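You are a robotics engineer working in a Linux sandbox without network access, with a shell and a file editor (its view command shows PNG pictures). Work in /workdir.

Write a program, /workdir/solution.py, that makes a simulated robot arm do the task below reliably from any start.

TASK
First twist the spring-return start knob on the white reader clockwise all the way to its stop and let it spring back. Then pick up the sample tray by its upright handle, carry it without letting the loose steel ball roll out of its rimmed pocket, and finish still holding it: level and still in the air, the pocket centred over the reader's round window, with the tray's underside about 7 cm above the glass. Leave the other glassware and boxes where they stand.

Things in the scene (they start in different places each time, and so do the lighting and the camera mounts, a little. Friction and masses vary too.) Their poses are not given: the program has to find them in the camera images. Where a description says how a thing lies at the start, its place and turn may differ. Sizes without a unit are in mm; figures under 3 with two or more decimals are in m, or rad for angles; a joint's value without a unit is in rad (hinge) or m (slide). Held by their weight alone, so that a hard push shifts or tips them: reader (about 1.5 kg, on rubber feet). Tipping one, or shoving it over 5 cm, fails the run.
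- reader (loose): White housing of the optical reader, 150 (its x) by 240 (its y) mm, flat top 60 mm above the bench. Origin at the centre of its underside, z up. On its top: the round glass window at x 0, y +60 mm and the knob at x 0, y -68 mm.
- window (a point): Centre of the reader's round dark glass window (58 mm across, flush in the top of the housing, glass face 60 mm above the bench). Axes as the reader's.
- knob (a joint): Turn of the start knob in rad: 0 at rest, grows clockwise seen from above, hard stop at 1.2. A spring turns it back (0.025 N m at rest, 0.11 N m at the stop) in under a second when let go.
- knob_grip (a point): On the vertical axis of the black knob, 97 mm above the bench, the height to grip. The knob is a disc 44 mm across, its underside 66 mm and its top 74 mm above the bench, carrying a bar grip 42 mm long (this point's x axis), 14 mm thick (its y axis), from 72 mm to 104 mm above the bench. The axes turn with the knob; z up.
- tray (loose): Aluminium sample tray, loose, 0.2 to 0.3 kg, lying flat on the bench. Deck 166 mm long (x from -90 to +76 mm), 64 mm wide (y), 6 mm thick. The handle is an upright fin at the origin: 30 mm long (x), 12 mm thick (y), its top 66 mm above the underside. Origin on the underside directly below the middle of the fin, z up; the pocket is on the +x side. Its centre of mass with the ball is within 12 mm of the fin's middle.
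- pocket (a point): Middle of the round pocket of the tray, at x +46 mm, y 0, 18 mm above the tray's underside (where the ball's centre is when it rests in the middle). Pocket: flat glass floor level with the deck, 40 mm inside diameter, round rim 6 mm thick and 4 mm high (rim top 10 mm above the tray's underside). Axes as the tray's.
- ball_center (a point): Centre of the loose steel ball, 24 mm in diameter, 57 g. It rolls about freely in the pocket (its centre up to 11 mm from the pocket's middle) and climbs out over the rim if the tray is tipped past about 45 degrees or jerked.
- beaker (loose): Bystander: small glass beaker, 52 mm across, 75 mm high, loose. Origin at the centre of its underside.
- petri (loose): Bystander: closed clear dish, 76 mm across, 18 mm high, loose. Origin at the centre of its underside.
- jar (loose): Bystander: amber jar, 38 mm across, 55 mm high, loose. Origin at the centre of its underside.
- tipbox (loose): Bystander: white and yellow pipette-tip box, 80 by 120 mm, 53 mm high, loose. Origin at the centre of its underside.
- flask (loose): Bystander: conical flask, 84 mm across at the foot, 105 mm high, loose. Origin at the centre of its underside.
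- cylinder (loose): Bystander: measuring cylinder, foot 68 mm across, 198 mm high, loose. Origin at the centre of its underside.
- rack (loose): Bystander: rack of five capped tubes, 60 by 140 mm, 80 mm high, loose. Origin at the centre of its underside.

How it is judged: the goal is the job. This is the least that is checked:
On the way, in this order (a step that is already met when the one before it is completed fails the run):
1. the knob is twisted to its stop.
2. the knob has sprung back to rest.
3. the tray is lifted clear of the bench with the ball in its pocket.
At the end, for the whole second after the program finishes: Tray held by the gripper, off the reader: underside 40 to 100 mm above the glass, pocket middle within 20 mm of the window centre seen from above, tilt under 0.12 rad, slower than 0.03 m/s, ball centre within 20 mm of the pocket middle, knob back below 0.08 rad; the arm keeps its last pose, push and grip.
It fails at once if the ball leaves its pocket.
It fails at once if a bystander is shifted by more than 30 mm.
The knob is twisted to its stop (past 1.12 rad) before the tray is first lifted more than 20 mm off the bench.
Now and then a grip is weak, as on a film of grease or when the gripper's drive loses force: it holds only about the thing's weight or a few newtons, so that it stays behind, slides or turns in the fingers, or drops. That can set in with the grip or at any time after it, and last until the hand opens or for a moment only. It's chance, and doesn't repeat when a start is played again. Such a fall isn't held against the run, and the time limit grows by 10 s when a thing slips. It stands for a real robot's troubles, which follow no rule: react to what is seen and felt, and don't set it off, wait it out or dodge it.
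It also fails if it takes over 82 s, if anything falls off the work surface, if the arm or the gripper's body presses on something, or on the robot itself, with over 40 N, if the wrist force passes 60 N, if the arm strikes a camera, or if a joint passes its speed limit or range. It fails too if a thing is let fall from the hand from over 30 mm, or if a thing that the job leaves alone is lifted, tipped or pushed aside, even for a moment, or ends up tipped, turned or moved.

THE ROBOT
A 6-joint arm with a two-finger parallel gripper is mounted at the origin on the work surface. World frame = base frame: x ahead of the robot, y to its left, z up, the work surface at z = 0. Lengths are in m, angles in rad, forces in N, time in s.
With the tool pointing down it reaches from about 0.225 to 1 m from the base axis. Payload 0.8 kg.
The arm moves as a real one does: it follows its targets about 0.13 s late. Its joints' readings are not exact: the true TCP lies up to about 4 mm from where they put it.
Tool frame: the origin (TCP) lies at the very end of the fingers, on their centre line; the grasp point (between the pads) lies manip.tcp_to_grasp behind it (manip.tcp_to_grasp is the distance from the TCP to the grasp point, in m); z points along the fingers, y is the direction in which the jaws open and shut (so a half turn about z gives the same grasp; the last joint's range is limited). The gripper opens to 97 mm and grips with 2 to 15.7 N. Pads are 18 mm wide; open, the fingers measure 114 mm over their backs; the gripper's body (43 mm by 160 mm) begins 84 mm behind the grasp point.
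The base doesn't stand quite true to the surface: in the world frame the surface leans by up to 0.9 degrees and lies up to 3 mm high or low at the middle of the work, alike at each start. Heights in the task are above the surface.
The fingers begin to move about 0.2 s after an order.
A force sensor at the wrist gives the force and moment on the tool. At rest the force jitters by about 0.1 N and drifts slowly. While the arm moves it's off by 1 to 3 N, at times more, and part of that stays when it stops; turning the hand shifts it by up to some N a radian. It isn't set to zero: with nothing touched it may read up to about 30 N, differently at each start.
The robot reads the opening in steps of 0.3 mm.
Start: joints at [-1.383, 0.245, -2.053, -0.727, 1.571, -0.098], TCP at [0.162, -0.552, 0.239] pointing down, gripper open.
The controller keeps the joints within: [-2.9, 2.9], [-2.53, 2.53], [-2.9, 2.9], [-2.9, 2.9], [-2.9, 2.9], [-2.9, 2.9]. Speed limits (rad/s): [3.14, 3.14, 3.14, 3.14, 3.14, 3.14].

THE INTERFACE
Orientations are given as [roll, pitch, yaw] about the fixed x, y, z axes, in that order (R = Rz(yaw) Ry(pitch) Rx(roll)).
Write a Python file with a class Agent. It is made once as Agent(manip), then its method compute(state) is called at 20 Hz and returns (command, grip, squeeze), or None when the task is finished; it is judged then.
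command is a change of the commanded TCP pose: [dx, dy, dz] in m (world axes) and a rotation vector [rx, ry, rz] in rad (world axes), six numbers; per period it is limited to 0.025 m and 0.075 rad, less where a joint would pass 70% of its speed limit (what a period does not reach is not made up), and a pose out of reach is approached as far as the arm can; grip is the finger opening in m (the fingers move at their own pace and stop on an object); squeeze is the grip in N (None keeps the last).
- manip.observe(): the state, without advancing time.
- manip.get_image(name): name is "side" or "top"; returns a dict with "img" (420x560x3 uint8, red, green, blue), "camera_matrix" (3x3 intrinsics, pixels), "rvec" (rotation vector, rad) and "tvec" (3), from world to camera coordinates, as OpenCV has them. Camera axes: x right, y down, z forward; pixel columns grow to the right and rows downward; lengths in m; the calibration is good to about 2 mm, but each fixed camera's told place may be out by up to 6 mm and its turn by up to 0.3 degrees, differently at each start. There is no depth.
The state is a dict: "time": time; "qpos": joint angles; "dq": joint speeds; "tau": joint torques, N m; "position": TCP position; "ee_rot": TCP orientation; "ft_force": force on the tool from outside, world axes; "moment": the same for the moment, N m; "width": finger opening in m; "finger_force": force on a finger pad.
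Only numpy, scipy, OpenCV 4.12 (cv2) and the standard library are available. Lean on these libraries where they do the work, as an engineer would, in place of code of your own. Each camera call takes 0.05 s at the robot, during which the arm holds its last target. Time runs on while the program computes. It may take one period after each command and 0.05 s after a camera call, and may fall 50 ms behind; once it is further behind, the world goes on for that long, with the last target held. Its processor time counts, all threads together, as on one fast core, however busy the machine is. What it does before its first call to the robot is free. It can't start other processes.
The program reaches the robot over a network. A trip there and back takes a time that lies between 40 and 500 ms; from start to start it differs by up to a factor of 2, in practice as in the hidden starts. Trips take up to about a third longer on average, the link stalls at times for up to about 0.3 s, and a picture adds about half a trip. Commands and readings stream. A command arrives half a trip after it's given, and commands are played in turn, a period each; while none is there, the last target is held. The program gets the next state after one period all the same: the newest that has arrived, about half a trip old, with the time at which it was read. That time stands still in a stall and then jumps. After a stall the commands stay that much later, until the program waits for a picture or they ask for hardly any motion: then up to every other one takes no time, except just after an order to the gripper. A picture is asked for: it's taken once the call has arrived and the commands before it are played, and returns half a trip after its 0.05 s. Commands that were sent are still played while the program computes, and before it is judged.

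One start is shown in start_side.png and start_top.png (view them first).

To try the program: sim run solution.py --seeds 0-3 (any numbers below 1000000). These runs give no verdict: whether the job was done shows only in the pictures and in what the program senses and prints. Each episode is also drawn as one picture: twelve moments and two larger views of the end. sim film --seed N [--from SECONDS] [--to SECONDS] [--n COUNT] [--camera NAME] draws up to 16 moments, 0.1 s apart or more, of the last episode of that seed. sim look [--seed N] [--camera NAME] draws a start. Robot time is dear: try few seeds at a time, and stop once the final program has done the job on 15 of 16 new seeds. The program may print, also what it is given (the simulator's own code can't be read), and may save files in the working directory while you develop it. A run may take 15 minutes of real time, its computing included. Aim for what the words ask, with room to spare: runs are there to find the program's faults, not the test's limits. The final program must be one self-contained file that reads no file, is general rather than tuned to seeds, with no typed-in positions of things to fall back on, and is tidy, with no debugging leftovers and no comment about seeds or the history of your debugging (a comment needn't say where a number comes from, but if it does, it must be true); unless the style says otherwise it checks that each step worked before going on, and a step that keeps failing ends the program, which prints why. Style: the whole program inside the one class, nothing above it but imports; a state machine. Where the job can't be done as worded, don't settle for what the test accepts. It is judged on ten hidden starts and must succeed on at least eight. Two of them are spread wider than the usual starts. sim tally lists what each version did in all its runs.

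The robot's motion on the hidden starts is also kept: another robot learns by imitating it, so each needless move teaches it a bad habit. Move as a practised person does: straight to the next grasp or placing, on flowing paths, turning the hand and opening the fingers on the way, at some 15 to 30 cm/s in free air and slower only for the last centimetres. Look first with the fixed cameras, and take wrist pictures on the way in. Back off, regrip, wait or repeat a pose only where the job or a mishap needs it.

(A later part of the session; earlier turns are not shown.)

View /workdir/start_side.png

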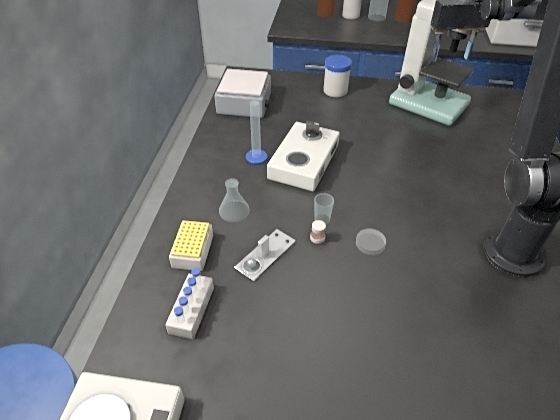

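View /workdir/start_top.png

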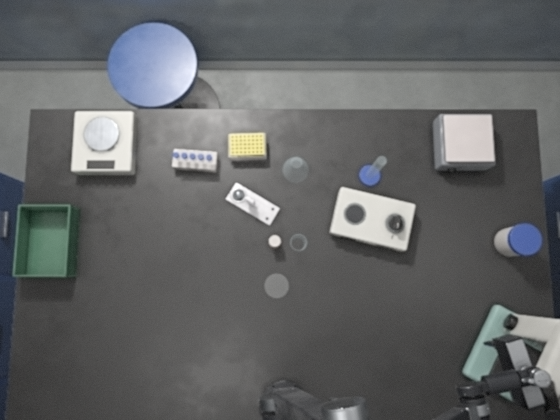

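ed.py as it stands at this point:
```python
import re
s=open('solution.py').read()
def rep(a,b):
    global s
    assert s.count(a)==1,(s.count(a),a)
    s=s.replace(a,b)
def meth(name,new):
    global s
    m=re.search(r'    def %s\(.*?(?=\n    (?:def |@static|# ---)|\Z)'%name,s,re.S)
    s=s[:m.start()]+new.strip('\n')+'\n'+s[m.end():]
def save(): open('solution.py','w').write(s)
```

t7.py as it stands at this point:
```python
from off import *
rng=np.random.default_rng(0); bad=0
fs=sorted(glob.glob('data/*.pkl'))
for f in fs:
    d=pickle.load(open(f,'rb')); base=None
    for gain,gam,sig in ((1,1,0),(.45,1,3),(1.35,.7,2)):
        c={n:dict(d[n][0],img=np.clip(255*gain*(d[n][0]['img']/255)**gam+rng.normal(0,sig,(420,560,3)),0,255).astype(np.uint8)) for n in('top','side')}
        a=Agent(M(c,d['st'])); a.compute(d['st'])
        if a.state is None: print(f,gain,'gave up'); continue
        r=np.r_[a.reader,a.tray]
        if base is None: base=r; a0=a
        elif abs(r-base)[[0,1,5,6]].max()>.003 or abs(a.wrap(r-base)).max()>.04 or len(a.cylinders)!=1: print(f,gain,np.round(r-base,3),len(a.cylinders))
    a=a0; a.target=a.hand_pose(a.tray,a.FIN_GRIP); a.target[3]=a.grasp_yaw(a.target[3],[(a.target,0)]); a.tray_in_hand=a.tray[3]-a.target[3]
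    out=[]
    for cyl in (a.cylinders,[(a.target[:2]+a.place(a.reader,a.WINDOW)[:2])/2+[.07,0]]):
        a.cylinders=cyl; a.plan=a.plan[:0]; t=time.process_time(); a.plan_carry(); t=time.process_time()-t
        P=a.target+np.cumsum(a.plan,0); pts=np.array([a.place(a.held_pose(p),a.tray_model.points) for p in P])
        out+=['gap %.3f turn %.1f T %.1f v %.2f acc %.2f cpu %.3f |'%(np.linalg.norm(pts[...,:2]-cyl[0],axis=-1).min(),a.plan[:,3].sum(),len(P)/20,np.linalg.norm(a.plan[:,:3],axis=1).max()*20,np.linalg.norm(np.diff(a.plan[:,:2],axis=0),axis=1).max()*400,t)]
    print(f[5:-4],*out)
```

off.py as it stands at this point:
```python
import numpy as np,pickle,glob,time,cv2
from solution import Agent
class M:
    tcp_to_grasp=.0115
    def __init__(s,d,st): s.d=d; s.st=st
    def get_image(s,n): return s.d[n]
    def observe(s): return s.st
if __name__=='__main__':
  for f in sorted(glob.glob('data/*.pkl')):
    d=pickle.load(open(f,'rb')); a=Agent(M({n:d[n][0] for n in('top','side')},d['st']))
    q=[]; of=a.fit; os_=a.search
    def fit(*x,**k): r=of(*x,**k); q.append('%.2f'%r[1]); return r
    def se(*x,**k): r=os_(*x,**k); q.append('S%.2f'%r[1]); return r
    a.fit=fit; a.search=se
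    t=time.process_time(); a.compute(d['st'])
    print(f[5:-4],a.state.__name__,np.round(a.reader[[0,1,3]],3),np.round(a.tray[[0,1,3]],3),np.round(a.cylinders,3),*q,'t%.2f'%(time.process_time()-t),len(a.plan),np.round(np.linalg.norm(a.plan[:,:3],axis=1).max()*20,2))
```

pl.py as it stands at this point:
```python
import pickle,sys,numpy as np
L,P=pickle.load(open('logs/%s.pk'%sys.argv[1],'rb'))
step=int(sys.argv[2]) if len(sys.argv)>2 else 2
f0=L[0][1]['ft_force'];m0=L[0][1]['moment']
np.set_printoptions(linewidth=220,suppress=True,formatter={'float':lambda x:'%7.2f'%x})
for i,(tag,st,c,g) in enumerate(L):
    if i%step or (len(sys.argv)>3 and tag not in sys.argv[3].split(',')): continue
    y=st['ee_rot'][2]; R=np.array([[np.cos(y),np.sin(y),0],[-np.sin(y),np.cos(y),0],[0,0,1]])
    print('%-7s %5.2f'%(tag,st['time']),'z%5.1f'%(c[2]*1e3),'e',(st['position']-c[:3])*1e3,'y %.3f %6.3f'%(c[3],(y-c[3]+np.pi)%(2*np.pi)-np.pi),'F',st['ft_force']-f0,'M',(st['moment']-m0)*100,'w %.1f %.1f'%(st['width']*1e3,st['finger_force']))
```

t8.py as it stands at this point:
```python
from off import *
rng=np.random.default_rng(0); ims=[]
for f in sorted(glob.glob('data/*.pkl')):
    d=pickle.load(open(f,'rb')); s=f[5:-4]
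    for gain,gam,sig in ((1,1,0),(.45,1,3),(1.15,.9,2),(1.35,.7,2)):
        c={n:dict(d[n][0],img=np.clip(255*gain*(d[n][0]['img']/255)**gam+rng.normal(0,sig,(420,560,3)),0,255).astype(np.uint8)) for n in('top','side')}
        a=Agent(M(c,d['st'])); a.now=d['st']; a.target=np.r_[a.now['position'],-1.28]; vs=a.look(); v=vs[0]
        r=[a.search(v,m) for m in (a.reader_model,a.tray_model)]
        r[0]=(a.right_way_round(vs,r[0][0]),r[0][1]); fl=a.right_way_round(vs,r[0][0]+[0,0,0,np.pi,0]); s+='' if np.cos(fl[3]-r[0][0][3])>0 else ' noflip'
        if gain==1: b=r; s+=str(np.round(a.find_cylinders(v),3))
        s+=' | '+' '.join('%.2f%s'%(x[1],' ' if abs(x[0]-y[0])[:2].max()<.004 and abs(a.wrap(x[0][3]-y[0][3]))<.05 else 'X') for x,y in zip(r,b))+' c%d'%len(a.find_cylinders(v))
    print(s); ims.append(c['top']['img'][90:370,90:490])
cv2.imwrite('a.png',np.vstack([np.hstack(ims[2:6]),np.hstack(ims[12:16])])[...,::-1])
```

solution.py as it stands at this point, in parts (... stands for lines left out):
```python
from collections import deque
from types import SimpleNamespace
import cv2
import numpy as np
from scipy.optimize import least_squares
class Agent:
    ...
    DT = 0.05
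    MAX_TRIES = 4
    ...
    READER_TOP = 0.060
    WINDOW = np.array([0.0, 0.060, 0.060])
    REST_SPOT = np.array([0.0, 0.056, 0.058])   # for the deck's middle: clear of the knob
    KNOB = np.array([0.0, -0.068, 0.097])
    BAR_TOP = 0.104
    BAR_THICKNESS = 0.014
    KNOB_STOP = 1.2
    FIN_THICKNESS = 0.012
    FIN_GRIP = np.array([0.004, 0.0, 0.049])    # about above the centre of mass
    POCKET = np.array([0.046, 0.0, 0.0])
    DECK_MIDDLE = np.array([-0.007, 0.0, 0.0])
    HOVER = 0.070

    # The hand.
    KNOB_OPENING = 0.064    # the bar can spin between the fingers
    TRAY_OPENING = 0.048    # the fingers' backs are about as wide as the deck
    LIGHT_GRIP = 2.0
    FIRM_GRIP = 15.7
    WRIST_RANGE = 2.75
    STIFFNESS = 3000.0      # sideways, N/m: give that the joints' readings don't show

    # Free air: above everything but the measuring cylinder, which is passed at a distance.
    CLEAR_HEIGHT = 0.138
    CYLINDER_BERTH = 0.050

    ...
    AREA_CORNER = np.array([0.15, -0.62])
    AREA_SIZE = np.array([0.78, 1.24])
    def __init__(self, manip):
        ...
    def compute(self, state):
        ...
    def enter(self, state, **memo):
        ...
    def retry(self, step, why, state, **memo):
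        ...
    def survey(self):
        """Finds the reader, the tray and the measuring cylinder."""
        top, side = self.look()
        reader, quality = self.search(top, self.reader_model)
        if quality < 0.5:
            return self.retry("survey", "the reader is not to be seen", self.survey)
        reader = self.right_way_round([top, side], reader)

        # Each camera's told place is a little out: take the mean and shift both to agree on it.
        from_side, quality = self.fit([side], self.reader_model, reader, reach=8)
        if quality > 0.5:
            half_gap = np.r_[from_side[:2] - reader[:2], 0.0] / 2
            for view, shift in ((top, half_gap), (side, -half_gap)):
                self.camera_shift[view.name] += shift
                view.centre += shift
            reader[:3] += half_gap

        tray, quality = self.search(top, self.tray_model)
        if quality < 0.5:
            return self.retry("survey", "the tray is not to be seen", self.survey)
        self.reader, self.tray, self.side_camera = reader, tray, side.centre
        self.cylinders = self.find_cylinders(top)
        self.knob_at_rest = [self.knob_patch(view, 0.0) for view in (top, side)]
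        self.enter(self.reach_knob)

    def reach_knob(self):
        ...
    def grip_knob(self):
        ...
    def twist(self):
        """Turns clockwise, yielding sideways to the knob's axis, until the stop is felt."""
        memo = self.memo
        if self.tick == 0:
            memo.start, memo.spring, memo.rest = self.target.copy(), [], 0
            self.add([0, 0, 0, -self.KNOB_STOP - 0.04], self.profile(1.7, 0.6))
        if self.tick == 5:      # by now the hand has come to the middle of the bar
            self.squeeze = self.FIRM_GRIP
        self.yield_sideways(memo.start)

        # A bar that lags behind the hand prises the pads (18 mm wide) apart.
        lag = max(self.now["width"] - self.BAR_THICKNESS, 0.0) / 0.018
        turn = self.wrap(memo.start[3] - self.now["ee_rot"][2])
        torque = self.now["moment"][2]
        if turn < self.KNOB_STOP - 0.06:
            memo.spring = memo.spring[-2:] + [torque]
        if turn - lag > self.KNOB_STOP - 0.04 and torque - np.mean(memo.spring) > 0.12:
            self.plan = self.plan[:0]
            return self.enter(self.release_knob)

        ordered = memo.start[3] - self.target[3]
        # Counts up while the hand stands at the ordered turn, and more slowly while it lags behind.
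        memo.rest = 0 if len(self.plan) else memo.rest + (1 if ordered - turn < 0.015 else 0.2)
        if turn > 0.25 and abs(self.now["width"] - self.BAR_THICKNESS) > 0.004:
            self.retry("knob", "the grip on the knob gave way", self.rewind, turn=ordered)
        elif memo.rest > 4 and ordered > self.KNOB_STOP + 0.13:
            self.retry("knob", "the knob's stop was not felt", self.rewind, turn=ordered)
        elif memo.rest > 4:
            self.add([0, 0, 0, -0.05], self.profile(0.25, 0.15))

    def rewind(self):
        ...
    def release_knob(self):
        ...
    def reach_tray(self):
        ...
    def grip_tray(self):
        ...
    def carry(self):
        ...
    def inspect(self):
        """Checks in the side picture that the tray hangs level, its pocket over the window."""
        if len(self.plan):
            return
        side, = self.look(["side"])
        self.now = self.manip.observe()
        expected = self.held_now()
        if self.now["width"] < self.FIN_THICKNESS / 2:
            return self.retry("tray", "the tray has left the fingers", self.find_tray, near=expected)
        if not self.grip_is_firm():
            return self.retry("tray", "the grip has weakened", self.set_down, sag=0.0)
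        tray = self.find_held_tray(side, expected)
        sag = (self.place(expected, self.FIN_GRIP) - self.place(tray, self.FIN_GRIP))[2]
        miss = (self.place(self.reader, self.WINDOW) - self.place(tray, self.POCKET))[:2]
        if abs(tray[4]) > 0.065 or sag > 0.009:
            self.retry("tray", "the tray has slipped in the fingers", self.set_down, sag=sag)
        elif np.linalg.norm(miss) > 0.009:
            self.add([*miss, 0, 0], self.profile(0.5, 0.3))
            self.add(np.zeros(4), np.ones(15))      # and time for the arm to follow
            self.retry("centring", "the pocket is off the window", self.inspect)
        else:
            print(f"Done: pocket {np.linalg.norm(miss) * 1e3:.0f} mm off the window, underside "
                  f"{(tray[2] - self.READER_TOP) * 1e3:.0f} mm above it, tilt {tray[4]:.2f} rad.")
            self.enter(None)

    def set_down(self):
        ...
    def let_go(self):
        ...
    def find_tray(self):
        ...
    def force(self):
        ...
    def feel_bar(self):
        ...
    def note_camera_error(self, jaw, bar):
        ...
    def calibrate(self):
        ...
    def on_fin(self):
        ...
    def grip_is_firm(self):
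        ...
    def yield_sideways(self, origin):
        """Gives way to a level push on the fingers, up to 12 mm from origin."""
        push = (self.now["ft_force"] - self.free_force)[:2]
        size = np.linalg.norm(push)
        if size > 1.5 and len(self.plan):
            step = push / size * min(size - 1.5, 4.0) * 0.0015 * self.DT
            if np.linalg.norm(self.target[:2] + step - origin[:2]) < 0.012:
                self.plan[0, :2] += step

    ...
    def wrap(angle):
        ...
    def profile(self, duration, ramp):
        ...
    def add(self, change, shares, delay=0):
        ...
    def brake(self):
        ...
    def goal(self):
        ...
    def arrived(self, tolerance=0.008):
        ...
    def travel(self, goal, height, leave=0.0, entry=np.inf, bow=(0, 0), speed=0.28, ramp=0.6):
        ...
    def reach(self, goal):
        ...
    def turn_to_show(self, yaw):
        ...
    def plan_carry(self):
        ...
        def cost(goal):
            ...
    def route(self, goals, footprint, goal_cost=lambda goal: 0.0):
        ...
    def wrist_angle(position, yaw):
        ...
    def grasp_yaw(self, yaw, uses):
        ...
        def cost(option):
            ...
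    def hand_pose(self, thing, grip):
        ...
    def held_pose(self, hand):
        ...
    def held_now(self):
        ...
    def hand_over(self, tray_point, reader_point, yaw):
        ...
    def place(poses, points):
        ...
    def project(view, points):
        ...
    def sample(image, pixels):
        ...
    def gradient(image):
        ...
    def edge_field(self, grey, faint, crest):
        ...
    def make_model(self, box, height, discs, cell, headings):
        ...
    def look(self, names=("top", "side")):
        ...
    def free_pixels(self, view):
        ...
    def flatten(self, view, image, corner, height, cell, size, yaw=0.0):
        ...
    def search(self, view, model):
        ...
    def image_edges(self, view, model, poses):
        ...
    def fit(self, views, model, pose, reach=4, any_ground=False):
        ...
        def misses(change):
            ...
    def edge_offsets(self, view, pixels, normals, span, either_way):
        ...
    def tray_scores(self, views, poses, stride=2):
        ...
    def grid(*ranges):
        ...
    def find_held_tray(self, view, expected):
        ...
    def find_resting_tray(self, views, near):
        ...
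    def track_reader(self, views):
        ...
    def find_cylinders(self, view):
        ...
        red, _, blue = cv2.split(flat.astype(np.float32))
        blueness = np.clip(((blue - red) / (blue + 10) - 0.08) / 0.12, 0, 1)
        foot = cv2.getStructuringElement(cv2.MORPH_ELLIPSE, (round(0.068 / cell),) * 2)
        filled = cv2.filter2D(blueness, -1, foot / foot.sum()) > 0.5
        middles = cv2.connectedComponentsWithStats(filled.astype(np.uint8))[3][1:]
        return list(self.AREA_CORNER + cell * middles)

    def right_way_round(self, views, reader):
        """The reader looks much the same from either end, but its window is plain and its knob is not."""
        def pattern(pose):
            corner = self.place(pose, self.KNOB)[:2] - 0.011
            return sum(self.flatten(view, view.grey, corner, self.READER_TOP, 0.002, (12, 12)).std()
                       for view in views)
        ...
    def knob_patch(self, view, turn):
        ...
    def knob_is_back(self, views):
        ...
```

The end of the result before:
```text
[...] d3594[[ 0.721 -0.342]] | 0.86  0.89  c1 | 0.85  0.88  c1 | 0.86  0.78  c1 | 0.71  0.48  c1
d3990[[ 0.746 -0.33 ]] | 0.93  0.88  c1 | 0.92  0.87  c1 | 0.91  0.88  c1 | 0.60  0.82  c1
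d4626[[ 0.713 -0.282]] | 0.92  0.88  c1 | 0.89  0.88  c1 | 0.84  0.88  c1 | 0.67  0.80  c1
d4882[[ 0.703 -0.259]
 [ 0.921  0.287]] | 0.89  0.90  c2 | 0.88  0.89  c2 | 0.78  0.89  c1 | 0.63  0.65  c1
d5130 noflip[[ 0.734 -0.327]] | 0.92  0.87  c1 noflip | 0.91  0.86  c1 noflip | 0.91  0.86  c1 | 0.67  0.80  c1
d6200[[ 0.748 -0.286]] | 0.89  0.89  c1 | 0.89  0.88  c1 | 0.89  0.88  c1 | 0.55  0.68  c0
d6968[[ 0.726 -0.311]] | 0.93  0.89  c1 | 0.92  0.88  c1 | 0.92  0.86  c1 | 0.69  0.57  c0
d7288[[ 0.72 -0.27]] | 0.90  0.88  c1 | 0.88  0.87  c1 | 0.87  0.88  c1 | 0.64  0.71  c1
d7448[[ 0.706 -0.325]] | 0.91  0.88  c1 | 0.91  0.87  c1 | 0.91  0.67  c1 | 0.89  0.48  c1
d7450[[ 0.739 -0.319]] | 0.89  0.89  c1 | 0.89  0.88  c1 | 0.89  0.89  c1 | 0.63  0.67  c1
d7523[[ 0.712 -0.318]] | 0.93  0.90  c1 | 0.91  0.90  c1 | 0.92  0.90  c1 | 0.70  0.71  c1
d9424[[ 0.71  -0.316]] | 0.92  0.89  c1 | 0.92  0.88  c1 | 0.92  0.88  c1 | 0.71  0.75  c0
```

```bash
cd /workdir; python3 - <<'E'
from ed import *
meth('right_way_round','''
    def right_way_round(self, view, reader):
        """The reader's ends look much alike, but its window is plain and its knob is not."""
        def pattern(pose):
            corner = self.place(pose, self.KNOB)[:2] - 0.011
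            return self.flatten(view, view.smooth, corner, self.READER_TOP, 0.002, (12, 12)).std()

        turned = reader + [0, 0, 0, np.pi, 0]
        if pattern(turned) > 2 * pattern(reader):
            return self.fit([view], self.reader_model, turned)[0]
        return reader
''')
rep("self.right_way_round([top, side], reader)","self.right_way_round(top, reader)")
save()
E
sed -i "s/right_way_round(vs/right_way_round(v/g" t8.py; python3 t8.py | grep -c -e X -e noflip; python3 t7.py | grep -c gap; awk 'length>111' solution.py; sim run solution.py --seeds 100-107
```

```text
0
20
seed 100: ran (14.96 s, 0.69 s of it while the program computed)
  peaks (forces smoothed over 0.04 s; joint_speed as a share of its limit): {'wrist_N': 9.17, 'joint_speed': 0.35}
  printed:
    Done: pocket 6 mm off the window, underside 76 mm above it, tilt -0.02 rad.
seed 101: ran (18.02 s, 0.68 s of it while the program computed)
  peaks (forces smoothed over 0.04 s; joint_speed as a share of its limit): {'wrist_N': 4.58, 'joint_speed': 0.36}
  printed:
    Done: pocket 1 mm off the window, underside 73 mm above it, tilt -0.02 rad.
seed 102: ran (14.32 s, 0.49 s of it while the program computed)
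  peaks (forces smoothed over 0.04 s; joint_speed as a share of its limit): {'wrist_N': 9.73, 'joint_speed': 0.35}
  printed:
    Done: pocket 2 mm off the window, underside 71 mm above it, tilt 0.04 rad.
seed 103: ran (18.14 s, 0.77 s of it while the program computed)
  peaks (forces smoothed over 0.04 s; joint_speed as a share of its limit): {'wrist_N': 6.78, 'joint_speed': 0.35}
  printed:
    Done: pocket 2 mm off the window, underside 72 mm above it, tilt -0.00 rad.
seed 104: ran (14.2 s, 0.76 s of it while the program computed)
  peaks (forces smoothed over 0.04 s; joint_speed as a share of its limit): {'wrist_N': 8.17, 'joint_speed': 0.35}
  printed:
    Done: pocket 0 mm off the window, underside 68 mm above it, tilt -0.01 rad.
seed 105: ran (15.21 s, 0.66 s of it while the program computed)
  peaks (forces smoothed over 0.04 s; joint_speed as a share of its limit): {'wrist_N': 11.29, 'joint_speed': 0.35}
  printed:
    Done: pocket 2 mm off the window, underside 71 mm above it, tilt -0.02 rad.
seed 106: ran (16.36 s, 0.68 s of it while the program computed)
  peaks (forces smoothed over 0.04 s; joint_speed as a share of its limit): {'wrist_N': 5.47, 'joint_speed': 0.53}
  printed:
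    Done: pocket 2 mm off the window, underside 70 mm above it, tilt 0.01 rad.
seed 107: ran (14.26 s, 0.66 s of it while the program computed)
  peaks (forces smoothed over 0.04 s; joint_speed as a share of its limit): {'wrist_N': 12.59, 'joint_speed': 0.35}
  printed:
    Done: pocket 3 mm off the window, underside 72 mm above it, tilt -0.01 rad.
seed 100 drawn, picture: /workdir/pics/film_52_100.png
seed 101 drawn, picture: /workdir/pics/film_52_101.png
seed 102 drawn, picture: /workdir/pics/film_52_102.png
seed 103 drawn, picture: /workdir/pics/film_52_103.png
seed 104 drawn, picture: /workdir/pics/film_52_104.png
seed 105 drawn, picture: /workdir/pics/film_52_105.png
seed 106 drawn, picture: /workdir/pics/film_52_106.png
seed 107 drawn, picture: /workdir/pics/film_52_107.png
8 run
```

```bash
cd /workdir; cat > chk.py <<'E'
import sys,subprocess,cv2,numpy as np,glob
run=sys.argv[1]; cells=[]
for s in sys.argv[2:]:
    p=subprocess.run(['sim','look','--seed',s,'--camera','top'],capture_output=True,text=True).stdout.split()[-1]
    a=cv2.imread(p); f=cv2.imread('pics/film_%s_%s.png'%(run,s)); top=cv2.resize(f[675:,:600],(560,420),interpolation=cv2.INTER_AREA); side=cv2.resize(f[675:,600:],(560,420),interpolation=cv2.INTER_AREA)
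    ga,gt=[cv2.cvtColor(x,cv2.COLOR_BGR2GRAY) for x in (a,top)]
    o=np.dstack([gt,gt,ga])[100:330,130:450]; c=np.hstack([o,side[60:290,130:420]]); c=cv2.resize(c,None,fx=1.5,fy=1.5,interpolation=cv2.INTER_CUBIC); cv2.putText(c,s,(5,20),0,.7,(0,255,255),2); cells.append(c)
cv2.imwrite('a.png',np.vstack([np.hstack(cells[i:i+2]) for i in range(0,len(cells),2)]))
E
python3 chk.py 52 100 101 102 103 104 105 106 107
```

View /workdir/a.png

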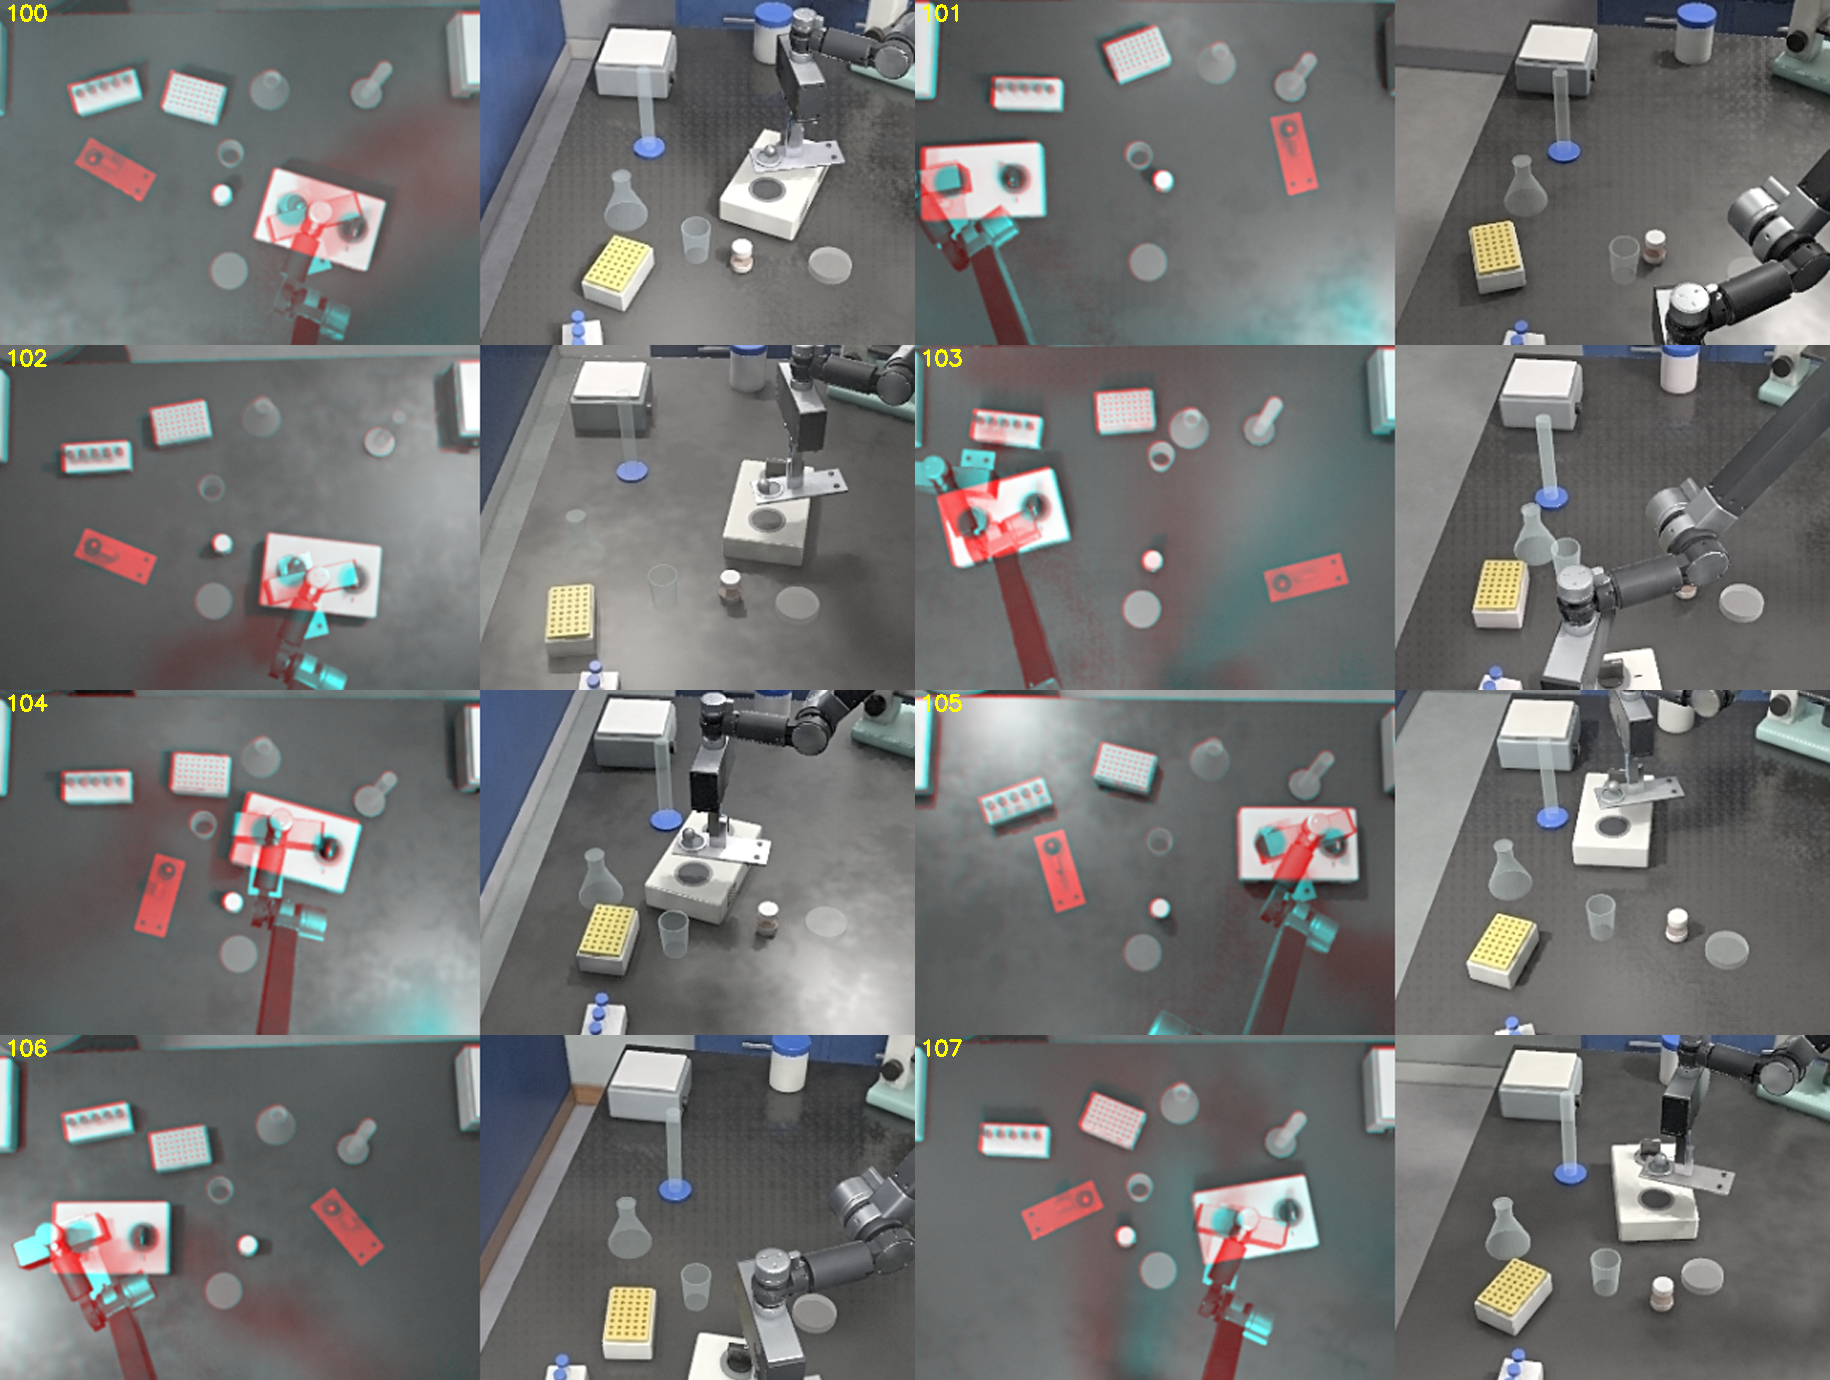

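```bash
cd /workdir; python3 -c "
import cv2,numpy as np
cv2.imwrite('a.png',np.hstack([cv2.imread('pics/film_52_%d.png'%s)[675:,600:] for s in (101,103,106)]))"
cat > t9.py <<'E'
from off import *
d=pickle.load(open('data/c00.pkl','rb')); m=M({n:d[n][0] for n in('top','side')},d['st']); a=Agent(m); a.compute(d['st'])
for y in (.3,.4,.45,.5,.55):
  o=[]
  for x in (.35,.5,.65):
    a.reader=np.array([x,y-.06,0,0,0]); yaw=a.turn_to_show(0.); a.target=a.hand_over(a.POCKET,a.WINDOW+[0,0,.07],yaw); a.now=dict(position=a.target[:3],width=.012)
    v=a.look(['side'])[0]; o.append(a.image_edges(v,a.tray_model,a.held_now())[3].mean())
  print(y,np.round(o,2))
E
python3 t9.py
```

View /workdir/a.png

```text
0.3 [0.87 0.86 0.82]
0.4 [0.8  0.83 0.76]
0.45 [0.76 0.74 0.76]
0.5 [0.29 0.5  0.67]
0.55 [0.   0.06 0.35]
```

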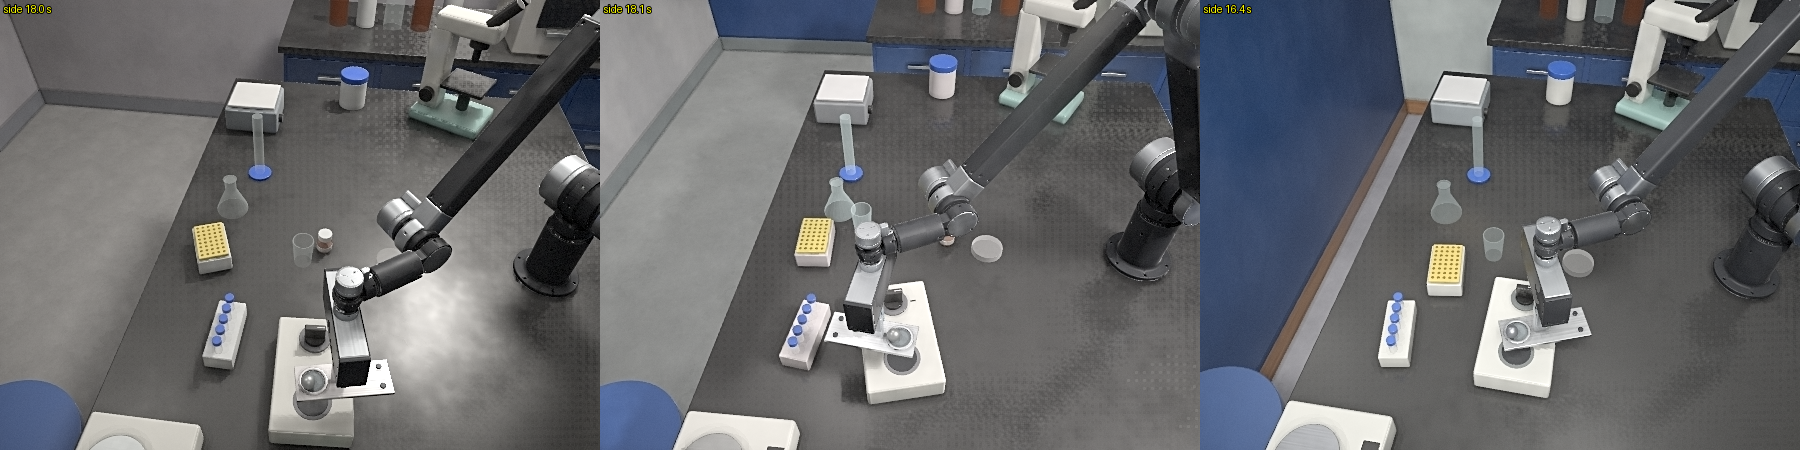

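```bash
cd /workdir; python3 - <<'E'
from ed import *
rep('''        tray = self.find_held_tray(side, expected)
''','''        if self.image_edges(side, self.tray_model, expected)[3].mean() < 0.55:
            print("Done by feel: the grip is firm, but the side camera can't see enough of the tray.")
            return self.enter(None)
        tray = self.find_held_tray(side, expected)
''')
rep('''        if abs(tray[4]) > 0.065 or sag > 0.009:''','''        sight = side.centre - tray[:3]
        sag_limit = 0.006 + 0.003 * sight[2] / np.hypot(*sight[:2])     # a steep view tells less of height
        if abs(tray[4]) > 0.065 or sag > sag_limit:''')
save()
E
sim run solution.py --seeds 200-207 | grep -v printed: | cut -c1-140 | sed 's/peaks (.*limit)//'
```

```bash
cd /workdir; sim run solution.py --seeds 208-215 | grep -v printed: | sed 's/peaks (.*limit)//'
```

```text
seed 200: ran (14.43 s, 0.65 s of it while the program computed)
  : {'wrist_N': 7.6, 'joint_speed': 0.35}
    Done: pocket 1 mm off the window, underside 76 mm above it, tilt 0.01 rad.
seed 201: ran (16.06 s, 0.71 s of it while the program computed)
  : {'wrist_N': 8.4, 'joint_speed': 0.36}
    Done: pocket 5 mm off the window, underside 70 mm above it, tilt -0.00 rad.
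seed 202: ran (13.67 s, 0.4 s of it while the program computed)
  : {'wrist_N': 10.64, 'joint_speed': 0.35}
    Done: pocket 5 mm off the window, underside 73 mm above it, tilt 0.02 rad.
seed 203: ran (15.74 s, 0.47 s of it while the program computed)
  : {'wrist_N': 21.81, 'joint_speed': 0.35}
    Done: pocket 2 mm off the window, underside 72 mm above it, tilt -0.03 rad.
seed 204: ran (14.35 s, 0.7 s of it while the program computed)
  : {'wrist_N': 17.28, 'joint_speed': 0.4}
    Done: pocket 4 mm off the window, underside 73 mm above it, tilt -0.01 rad.
seed 205: ran (15.12 s, 0.62 s of it while the program computed)
  : {'wrist_N': 15.03, 'joint_speed': 0.35}
    Done: pocket 0 mm off the window, underside 73 mm above it, tilt -0.02 rad.
seed 206: ran (14.54 s, 0.69 s of it while the program computed)
  : {'wrist_N': 15.02, 'joint_speed': 0.35}
    Done: pocket 4 mm off the window, underside 73 mm above it, tilt 0.01 rad.
seed 207: ran (13.95 s, 0.61 s of it while the program computed)
  : {'wrist_N': 18.26, 'joint_speed': 0.35}
    Done: pocket 1 mm off the window, underside 75 mm above it, tilt 0.01 rad.
seed 200 drawn, picture: /workdir/pics/film_60_200.png
seed 201 drawn, picture: /workdir/pics/film_60_201.png
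seed 202 drawn, picture: /workdir/pics/film_60_202.png
seed 203 drawn, picture: /workdir/pics/film_60_203.png
seed 204 drawn, picture: /workdir/pics/film_60_204.png
seed 205 drawn, picture: /workdir/pics/film_60_205.png
seed 206 drawn, picture: /workdir/pics/film_60_206.png
seed 207 drawn, picture: /workdir/pics/film_60_207.png
8 run
```

```text
seed 208: ran (14.82 s, 0.68 s of it while the program computed)
  : {'wrist_N': 5.57, 'joint_speed': 0.35}
    Done: pocket 2 mm off the window, underside 70 mm above it, tilt 0.00 rad.
seed 209: ran (17.48 s, 0.66 s of it while the program computed)
  : {'wrist_N': 39.88, 'joint_speed': 0.35}
    Done: pocket 5 mm off the window, underside 70 mm above it, tilt -0.01 rad.
seed 210: ran (16.96 s, 0.43 s of it while the program computed)
  : {'wrist_N': 4.59, 'joint_speed': 0.37}
    Done: pocket 2 mm off the window, underside 71 mm above it, tilt 0.01 rad.
seed 211: ran (14.94 s, 0.67 s of it while the program computed)
  : {'wrist_N': 22.43, 'joint_speed': 0.35}
    Done: pocket 0 mm off the window, underside 74 mm above it, tilt -0.02 rad.
seed 212: ran (15.64 s, 0.62 s of it while the program computed)
  : {'wrist_N': 10.71, 'joint_speed': 0.49}
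    Done: pocket 2 mm off the window, underside 75 mm above it, tilt 0.00 rad.
seed 213: ran (16.31 s, 0.68 s of it while the program computed)
  : {'wrist_N': 6.05, 'joint_speed': 0.48}
    Done: pocket 3 mm off the window, underside 69 mm above it, tilt -0.00 rad.
seed 214: ran (14.37 s, 0.74 s of it while the program computed)
  : {'wrist_N': 11.07, 'joint_speed': 0.35}
    Done: pocket 4 mm off the window, underside 72 mm above it, tilt -0.03 rad.
seed 215: ran (18.26 s, 0.86 s of it while the program computed)
  : {'wrist_N': 9.19, 'joint_speed': 0.35}
    11.1 s: the tray has left the fingers; trying again.
    Done: pocket 4 mm off the window, underside 72 mm above it, tilt -0.01 rad.
seed 208 drawn, picture: /workdir/pics/film_68_208.png
seed 209 drawn, picture: /workdir/pics/film_68_209.png
seed 210 drawn, picture: /workdir/pics/film_68_210.png
seed 211 drawn, picture: /workdir/pics/film_68_211.png
seed 212 drawn, picture: /workdir/pics/film_68_212.png
seed 213 drawn, picture: /workdir/pics/film_68_213.png
seed 214 drawn, picture: /workdir/pics/film_68_214.png
seed 215 drawn, picture: /workdir/pics/film_68_215.png
8 run
```

```bash
cd /workdir; sim film --seed 215 --from 9.8 --to 14 --n 12; cat solution.py wrap.py > dev.py; sim run dev.py --seeds 209 | tee o.txt; k=$(grep reach_knob o.txt | awk '{print $1}'); python3 pl.py $k 2 grip_knob,twist,release_knob | cut -c1-170 | tail -26
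```

```text
picture: /workdir/pics/part_0_215.png
seed 209: ran (17.12 s, 0.3 s of it while the program computed)
  peaks (forces smoothed over 0.04 s; joint_speed as a share of its limit): {'wrist_N': 37.67, 'joint_speed': 0.35}
  printed:
      reader moved [0.3 0.1 2.6] knob [0.5 0. ]
      calib [-2.1  9.7] [ 8.5 -2.2]
      reader moved [-0.1  0.  -2.6] knob [-0.3  0.1]
      knob [[0.99, 0.93, 0.7, 0.5], [1.0, 0.86, 0.63, 0.38]]
      held [ 4.5 -0.5 -0.9  0.  -4.6]
    Done: pocket 5 mm off the window, underside 70 mm above it, tilt -0.00 rad.
    7387 reach_knob 0.0 | grip_knob 4.6 | twist 5.5 | release_knob 7.2 | reach_tray 7.6 | grip_tray 10.9 | carry 11.4 | end 15.6
seed 209 drawn, picture: /workdir/pics/film_69_209.png
1 run
grip_knob  4.73 z 85.5 e [   0.21   -0.82    1.19] y -0.345 -0.000 F [  -0.21   -0.00    0.00] M [ -67.35  -19.62   24.43] w 63.9 0.0
grip_knob  4.83 z 85.5 e [   0.32   -0.79    1.10] y -0.345 -0.000 F [  -0.12    0.13    0.14] M [ -68.42  -18.51   22.22] w 63.9 0.0
grip_knob  4.93 z 85.5 e [   0.20   -0.49    1.13] y -0.345  0.000 F [  -0.24   -0.31   -0.02] M [ -68.98  -20.43   25.41] w 54.9 0.0
grip_knob  5.03 z 85.5 e [   0.12   -0.30    1.13] y -0.345  0.000 F [  -0.05   -0.28    0.13] M [ -68.70  -20.06   25.70] w 40.7 0.0
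grip_knob  5.13 z 85.5 e [   0.18    0.19    1.23] y -0.345  0.001 F [   2.92    3.98   -3.64] M [  -3.71  -68.22   26.25] w 27.8 2.0
grip_knob  5.23 z 85.5 e [  -0.53   -1.85    1.17] y -0.345  0.001 F [   2.32    3.36   -1.10] M [  -4.61  -60.31   25.30] w 26.8 2.0
grip_knob  5.33 z 85.5 e [  -2.04   -6.02    1.17] y -0.345  0.001 F [   2.40    3.20   -1.31] M [ -11.53  -66.33   24.99] w 26.5 2.0
grip_knob  5.43 z 85.5 e [  -1.59   -4.79    1.18] y -0.345  0.001 F [   1.89    3.43   -1.84] M [  -7.68  -56.08   27.04] w 22.4 2.0
twist    5.53 z 85.5 e [  -0.41   -1.61    1.19] y -0.347  0.004 F [   1.37    3.94   -0.49] M [   3.35  -44.63   25.17] w 15.0 2.0
twist    5.63 z 85.5 e [  -0.11   -1.07    1.02] y -0.365  0.020 F [  -1.43   -1.51    4.71] M [ -87.18    5.33   27.07] w 13.9 2.0
twist    5.73 z 85.5 e [  -0.04   -1.04    0.99] y -0.411  0.062 F [  -1.60   -1.39    4.10] M [ -89.82   10.60   28.38] w 14.2 2.0
twist    5.83 z 85.5 e [   0.11   -0.92    0.98] y -0.488  0.122 F [  -2.45   -2.91    5.36] M [-106.65   26.41   28.76] w 13.9 15.7
twist    5.93 z 85.5 e [   0.42   -0.73    0.96] y -0.588  0.181 F [  -3.85   -3.43    6.27] M [-114.39   49.34   29.21] w 13.9 15.7
twist    6.03 z 85.5 e [   0.90   -0.53    0.93] y -0.695  0.218 F [  -6.42   -4.43    8.82] M [-132.88   92.63   27.99] w 13.9 15.7
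twist    6.13 z 85.5 e [   1.33   -0.32    0.91] y -0.803  0.234 F [  -8.82   -6.91   11.66] M [-159.19  154.73   28.82] w 13.9 15.7
twist    6.23 z 85.5 e [   1.77   -0.16    0.88] y -0.911  0.238 F [ -12.58   -8.38   16.31] M [-187.47  231.50   27.21] w 13.9 15.7
twist    6.33 z 85.5 e [   2.25    0.03    0.84] y -1.019  0.240 F [ -13.06   -8.54   15.39] M [-192.60  244.82   25.89] w 13.9 15.7
twist    6.43 z 85.5 e [   2.66    0.25    0.81] y -1.126  0.240 F [ -14.29  -10.11   19.63] M [-195.12  261.65   24.21] w 13.9 15.7
twist    6.53 z 85.5 e [   2.95    0.46    0.76] y -1.234  0.241 F [ -14.60  -10.75   25.00] M [-201.79  290.39   21.73] w 13.9 15.7
twist    6.63 z 85.5 e [   3.23    0.69    0.70] y -1.342  0.241 F [ -16.11  -10.94   28.90] M [-206.31  315.62   19.69] w 13.9 15.7
twist    6.73 z 85.5 e [   3.50    0.93    0.65] y -1.441  0.233 F [ -17.29  -11.83   31.88] M [-208.55  338.70   18.01] w 13.9 15.7
twist    6.83 z 85.5 e [   3.69    1.19    0.71] y -1.519  0.204 F [ -13.73  -10.66   26.93] M [-171.51  279.86   16.96] w 13.9 15.7
twist    6.93 z 85.5 e [   3.91    1.47    0.72] y -1.564  0.151 F [ -14.20   -9.45   26.05] M [-145.54  254.45   13.17] w 13.9 15.7
twist    7.03 z 85.5 e [   4.18    1.76    0.74] y -1.582  0.088 F [ -12.47   -8.81   23.85] M [-116.70  221.10   11.22] w 13.9 15.7
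twist    7.13 z 85.5 e [   4.50    2.08    0.76] y -1.585  0.039 F [  -9.81   -7.14   22.40] M [ -90.87  181.94    9.16] w 13.9 15.7
release_knob  7.23 z 85.5 e [   4.40    2.07    0.79] y -1.585  0.017 F [  -7.57   -6.08   19.50] M [ -70.69  138.06   30.96] w 13.9 16.0
```

```bash
cd /workdir; cp solution.py v_prev.py; python3 - <<'E'
from ed import *
rep('''        if self.tick == 5:      # by now the hand has come to the middle of the bar
            self.squeeze = self.FIRM_GRIP
''','''        ordered = memo.start[3] - self.target[3]
        if self.tick >= 5:      # by now the hand has come to the middle of the bar
            self.squeeze = self.FIRM_GRIP if ordered > self.KNOB_STOP + 0.02 else self.TWIST_GRIP
''')
rep('''        ordered = memo.start[3] - self.target[3]
        # Counts''','''        # Counts''')
rep('''        if turn > 0.25 and abs(self.now["width"] - self.BAR_THICKNESS) > 0.004:''','''        off_bar = abs(self.now["width"] - self.BAR_THICKNESS) > 0.004
        if turn > 0.25 and off_bar and self.now["finger_force"] < 0.8 * self.TWIST_GRIP:''')
rep("    FIRM_GRIP = 15.7\n","    TWIST_GRIP = 9.0        # beats the spring, yet lets the pads slide before the wrist is strained\n    FIRM_GRIP = 15.7\n")
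rep("min(size - 1.5, 4.0)","min(size - 1.5, 8.0)")
save()
E
cat solution.py wrap.py > dev.py; sim run dev.py --seeds 209,211,203,10 | tee o.txt | grep -v -e printed -e drawn -e 'knob \[\['; for k in 7387 7288; do python3 pl.py $k 2 twist,release_knob | cut -c1-170; done
```

View /workdir/pics/part_0_215.png

```text
seed 209: ran (17.52 s, 0.65 s of it while the program computed)
  peaks (forces smoothed over 0.04 s; joint_speed as a share of its limit): {'wrist_N': 25.68, 'joint_speed': 0.35}
      reader moved [ 0.1 -0.1  1.6] knob [ 0.2 -0.1]
      calib [0.6 8.8] [8.5 0.5]
      reader moved [-0.1  0.1 -2.4] knob [-0.2  0.1]
      held [  4.8  -0.5   0.5   0.  -13.5]
    Done: pocket 5 mm off the window, underside 71 mm above it, tilt -0.01 rad.
    7387 reach_knob 0.0 | grip_knob 4.9 | twist 5.8 | release_knob 7.6 | reach_tray 8.0 | grip_tray 11.3 | carry 11.8 | end 16.0
seed 211: ran (12.18 s, 0.59 s of it while the program computed)
  peaks (forces smoothed over 0.04 s; joint_speed as a share of its limit): {'wrist_N': 18.43, 'joint_speed': 0.36}
      reader moved [ -2.1  -1.8 -10.9] knob [-2.8 -1.8]
      calib [10.1 -0.9] [-1.8  8.8]
      reader moved [-0.3  0.1  0.1] knob [-0.3  0.1]
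    9.8 s: the knob is not seen at rest; trying again.
      reader moved [ 0.1  0.1 -0.5] knob [0. 0.]
    10.1 s: the knob is not seen at rest; trying again.
      reader moved [ 0.  -0.  -0.1] knob [-0. -0.]
    10.4 s: the knob is not seen at rest; trying again.
      reader moved [ 0.  -0.1  0.9] knob [ 0.1 -0.1]
    Giving up on the spring-back: the knob is not seen at rest.
    7779 reach_knob 0.0 | grip_knob 3.7 | twist 4.4 | release_knob 6.1 | reach_tray 6.5 | grip_tray 9.8 | end 10.6
seed 203: ran (15.98 s, 0.71 s of it while the program computed)
  peaks (forces smoothed over 0.04 s; joint_speed as a share of its limit): {'wrist_N': 17.74, 'joint_speed': 0.35}
      reader moved [ -1.3   0.4 -13.2] knob [-2.2  0.6]
      calib [ 9.3 -5.6] [-3.8  8.4]
      reader moved [ 0.1 -0.2  2.1] knob [ 0.3 -0.2]
      held [  2.3   0.1   1.6   0.  -39.8]
    Done: pocket 2 mm off the window, underside 72 mm above it, tilt -0.04 rad.
    6315 reach_knob 0.0 | grip_knob 3.4 | twist 4.1 | release_knob 5.9 | reach_tray 6.2 | grip_tray 10.1 | carry 10.6 | end 14.4
seed 10: ran (14.98 s, 0.62 s of it while the program computed)
  peaks (forces smoothed over 0.04 s; joint_speed as a share of its limit): {'wrist_N': 17.4, 'joint_speed': 0.35}
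      reader moved [ -3.6  -3.9 -16.7] knob [-4.7 -3.6]
      calib [  7.1 -12.2] [-10.1   6.1]
      reader moved [ 0.2  0.8 -0.1] knob [0.2 0.8]
      held [  7.2   3.8   4.8   0.  -19.8]
    Done: pocket 8 mm off the window, underside 76 mm above it, tilt -0.02 rad.
    7288 reach_knob 0.0 | grip_knob 3.2 | twist 4.3 | release_knob 6.0 | reach_tray 6.4 | grip_tray 9.7 | carry 10.3 | end 13.4
4 run
twist    5.88 z 85.5 e [  -0.43   -1.57    1.19] y -0.347  0.004 F [   1.06    3.50   -0.77] M [   3.66  -44.56   26.70] w 14.7 2.0
twist    5.97 z 85.5 e [  -0.12   -1.04    1.02] y -0.365  0.020 F [  -1.66   -1.25    4.03] M [ -89.28    7.34   26.63] w 13.9 2.0
twist    6.08 z 85.5 e [  -0.00   -0.98    0.98] y -0.411  0.062 F [  -1.77   -1.87    4.12] M [ -92.01   11.36   27.95] w 14.2 2.0
twist    6.17 z 85.5 e [   0.17   -0.85    0.98] y -0.488  0.122 F [  -2.52   -2.47    5.59] M [-107.41   25.14   29.65] w 13.9 9.0
twist    6.28 z 85.5 e [   0.44   -0.68    0.96] y -0.588  0.181 F [  -3.14   -2.88    6.29] M [-114.68   48.79   28.49] w 13.9 9.0
twist    6.38 z 85.5 e [   0.94   -0.41    0.94] y -0.695  0.218 F [  -5.27   -4.12    8.03] M [-134.89   90.47   28.88] w 13.9 9.0
twist    6.47 z 85.5 e [   1.84    0.07    0.91] y -0.803  0.234 F [  -8.47   -5.96   10.87] M [-159.13  151.69   28.11] w 13.9 9.0
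twist    6.58 z 85.5 e [   2.74    0.63    0.87] y -0.911  0.239 F [ -11.39   -9.05   14.92] M [-187.83  221.87   27.97] w 13.9 9.0
twist    6.67 z 85.5 e [   3.58    1.13    0.80] y -1.019  0.240 F [ -11.41   -8.68   17.36] M [-191.09  224.73   24.84] w 14.2 9.0
twist    6.78 z 85.5 e [   4.35    1.65    0.74] y -1.126  0.241 F [ -11.65   -8.54   21.41] M [-191.68  233.99   23.38] w 14.2 9.0
twist    6.88 z 85.5 e [   4.98    2.28    0.69] y -1.234  0.242 F [  -9.17   -9.01   20.68] M [-173.04  193.12   21.43] w 14.2 9.0
twist    6.97 z 85.5 e [   5.56    2.96    0.59] y -1.342  0.242 F [  -7.91   -8.10   18.59] M [-148.78  139.11   17.41] w 14.2 9.0
twist    7.08 z 85.5 e [   5.89    3.64    0.61] y -1.441  0.234 F [  -4.18   -6.73   15.85] M [-110.74   72.07   13.67] w 14.2 9.0
twist    7.17 z 85.5 e [   5.70    4.03    0.66] y -1.519  0.206 F [  -1.14   -3.99   11.42] M [ -78.23    7.82   10.12] w 14.2 9.0
twist    7.28 z 85.5 e [   5.30    4.24    0.68] y -1.564  0.153 F [   1.08   -3.46    9.24] M [ -47.06  -34.38    7.59] w 14.2 9.0
twist    7.38 z 85.5 e [   4.92    4.52    0.68] y -1.582  0.091 F [   1.80   -3.57    9.48] M [ -30.44  -39.98    6.06] w 14.2 9.0
twist    7.47 z 85.5 e [   4.69    4.71    0.69] y -1.585  0.043 F [   1.34   -2.67    9.16] M [ -20.74  -36.63    5.08] w 13.9 15.7
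twist    7.58 z 85.5 e [   4.64    4.72    0.68] y -1.585  0.020 F [   1.35   -2.56    9.58] M [ -13.44  -33.03   18.37] w 13.9 15.8
release_knob  7.67 z 85.5 e [   4.65    4.69    0.67] y -1.585  0.012 F [   0.69   -1.21    9.93] M [  11.18  -22.11   23.96] w 14.2 15.9
twist    4.38 z 85.5 e [  -0.15    1.68    0.07] y -0.253  0.005 F [   0.13   -4.21    2.30] M [-119.02   -4.25   18.12] w 16.9 2.0
twist    4.47 z 85.5 e [  -0.31    1.47    0.06] y -0.271  0.021 F [  -0.00   -4.36    1.89] M [-118.70   -2.42   18.52] w 15.6 2.0
twist    4.58 z 85.5 e [  -0.41    1.21    0.07] y -0.316  0.066 F [  -0.84   -4.70    1.71] M [-116.18    4.62   23.62] w 14.2 2.0
twist    4.67 z 85.5 e [  -0.31    1.26    0.03] y -0.394  0.126 F [  -1.85   -1.32    3.87] M [ -59.84   32.14   22.03] w 13.9 9.0
twist    4.78 z 85.5 e [   0.01    1.41   -0.00] y -0.494  0.184 F [  -3.26    1.86    6.74] M [ -10.27   56.63   21.84] w 13.9 9.0
twist    4.88 z 85.5 e [   0.66    1.30   -0.05] y -0.601  0.222 F [  -4.59    6.14   11.32] M [  63.99   92.03   21.46] w 13.9 9.0
twist    4.97 z 85.5 e [   1.66    0.86   -0.11] y -0.709  0.238 F [  -4.84    8.58   12.38] M [ 121.71   90.35   21.03] w 13.9 9.0
twist    5.08 z 85.5 e [   2.64    0.37   -0.14] y -0.817  0.242 F [  -4.19   11.02   12.72] M [ 182.36   81.90   20.45] w 13.9 9.0
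twist    5.17 z 85.5 e [   3.26   -0.35   -0.12] y -0.924  0.243 F [  -0.84   10.44    9.68] M [ 167.70    1.36   15.81] w 13.9 9.0
twist    5.28 z 85.5 e [   3.13   -1.29   -0.03] y -1.032  0.243 F [   3.27    5.93    4.26] M [  92.21  -57.10   13.04] w 13.9 9.0
twist    5.38 z 85.5 e [   2.61   -1.94   -0.00] y -1.140  0.242 F [   5.00    4.53    2.07] M [  63.41  -80.99   11.18] w 13.9 9.0
twist    5.47 z 85.5 e [   2.08   -2.34   -0.02] y -1.247  0.240 F [   4.88    3.79    2.33] M [  65.61  -87.95   11.20] w 13.9 9.0
twist    5.58 z 85.5 e [   1.63   -2.73    0.01] y -1.347  0.231 F [   4.86    3.26    1.80] M [  44.73  -94.56   11.97] w 13.9 9.0
twist    5.67 z 85.5 e [   1.36   -2.72    0.02] y -1.425  0.201 F [   4.56    1.33    0.55] M [  21.20  -96.53   13.30] w 13.9 9.0
twist    5.78 z 85.5 e [   0.99   -2.61    0.03] y -1.470  0.147 F [   5.10    0.89   -0.01] M [   9.38  -99.29   13.17] w 13.9 9.0
twist    5.88 z 85.5 e [   0.63   -2.49    0.02] y -1.488  0.085 F [   4.68    0.75    0.17] M [   3.48 -100.20   16.33] w 13.9 9.0
twist    5.97 z 85.5 e [   0.30   -2.39    0.05] y -1.491  0.035 F [   4.42   -0.29   -0.17] M [ -11.11 -105.53   18.83] w 13.9 15.7
release_knob  6.08 z 85.5 e [   0.23   -2.36    0.03] y -1.491  0.011 F [   3.78    0.32    0.87] M [   7.10  -94.06   35.14] w 13.9 15.9
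```

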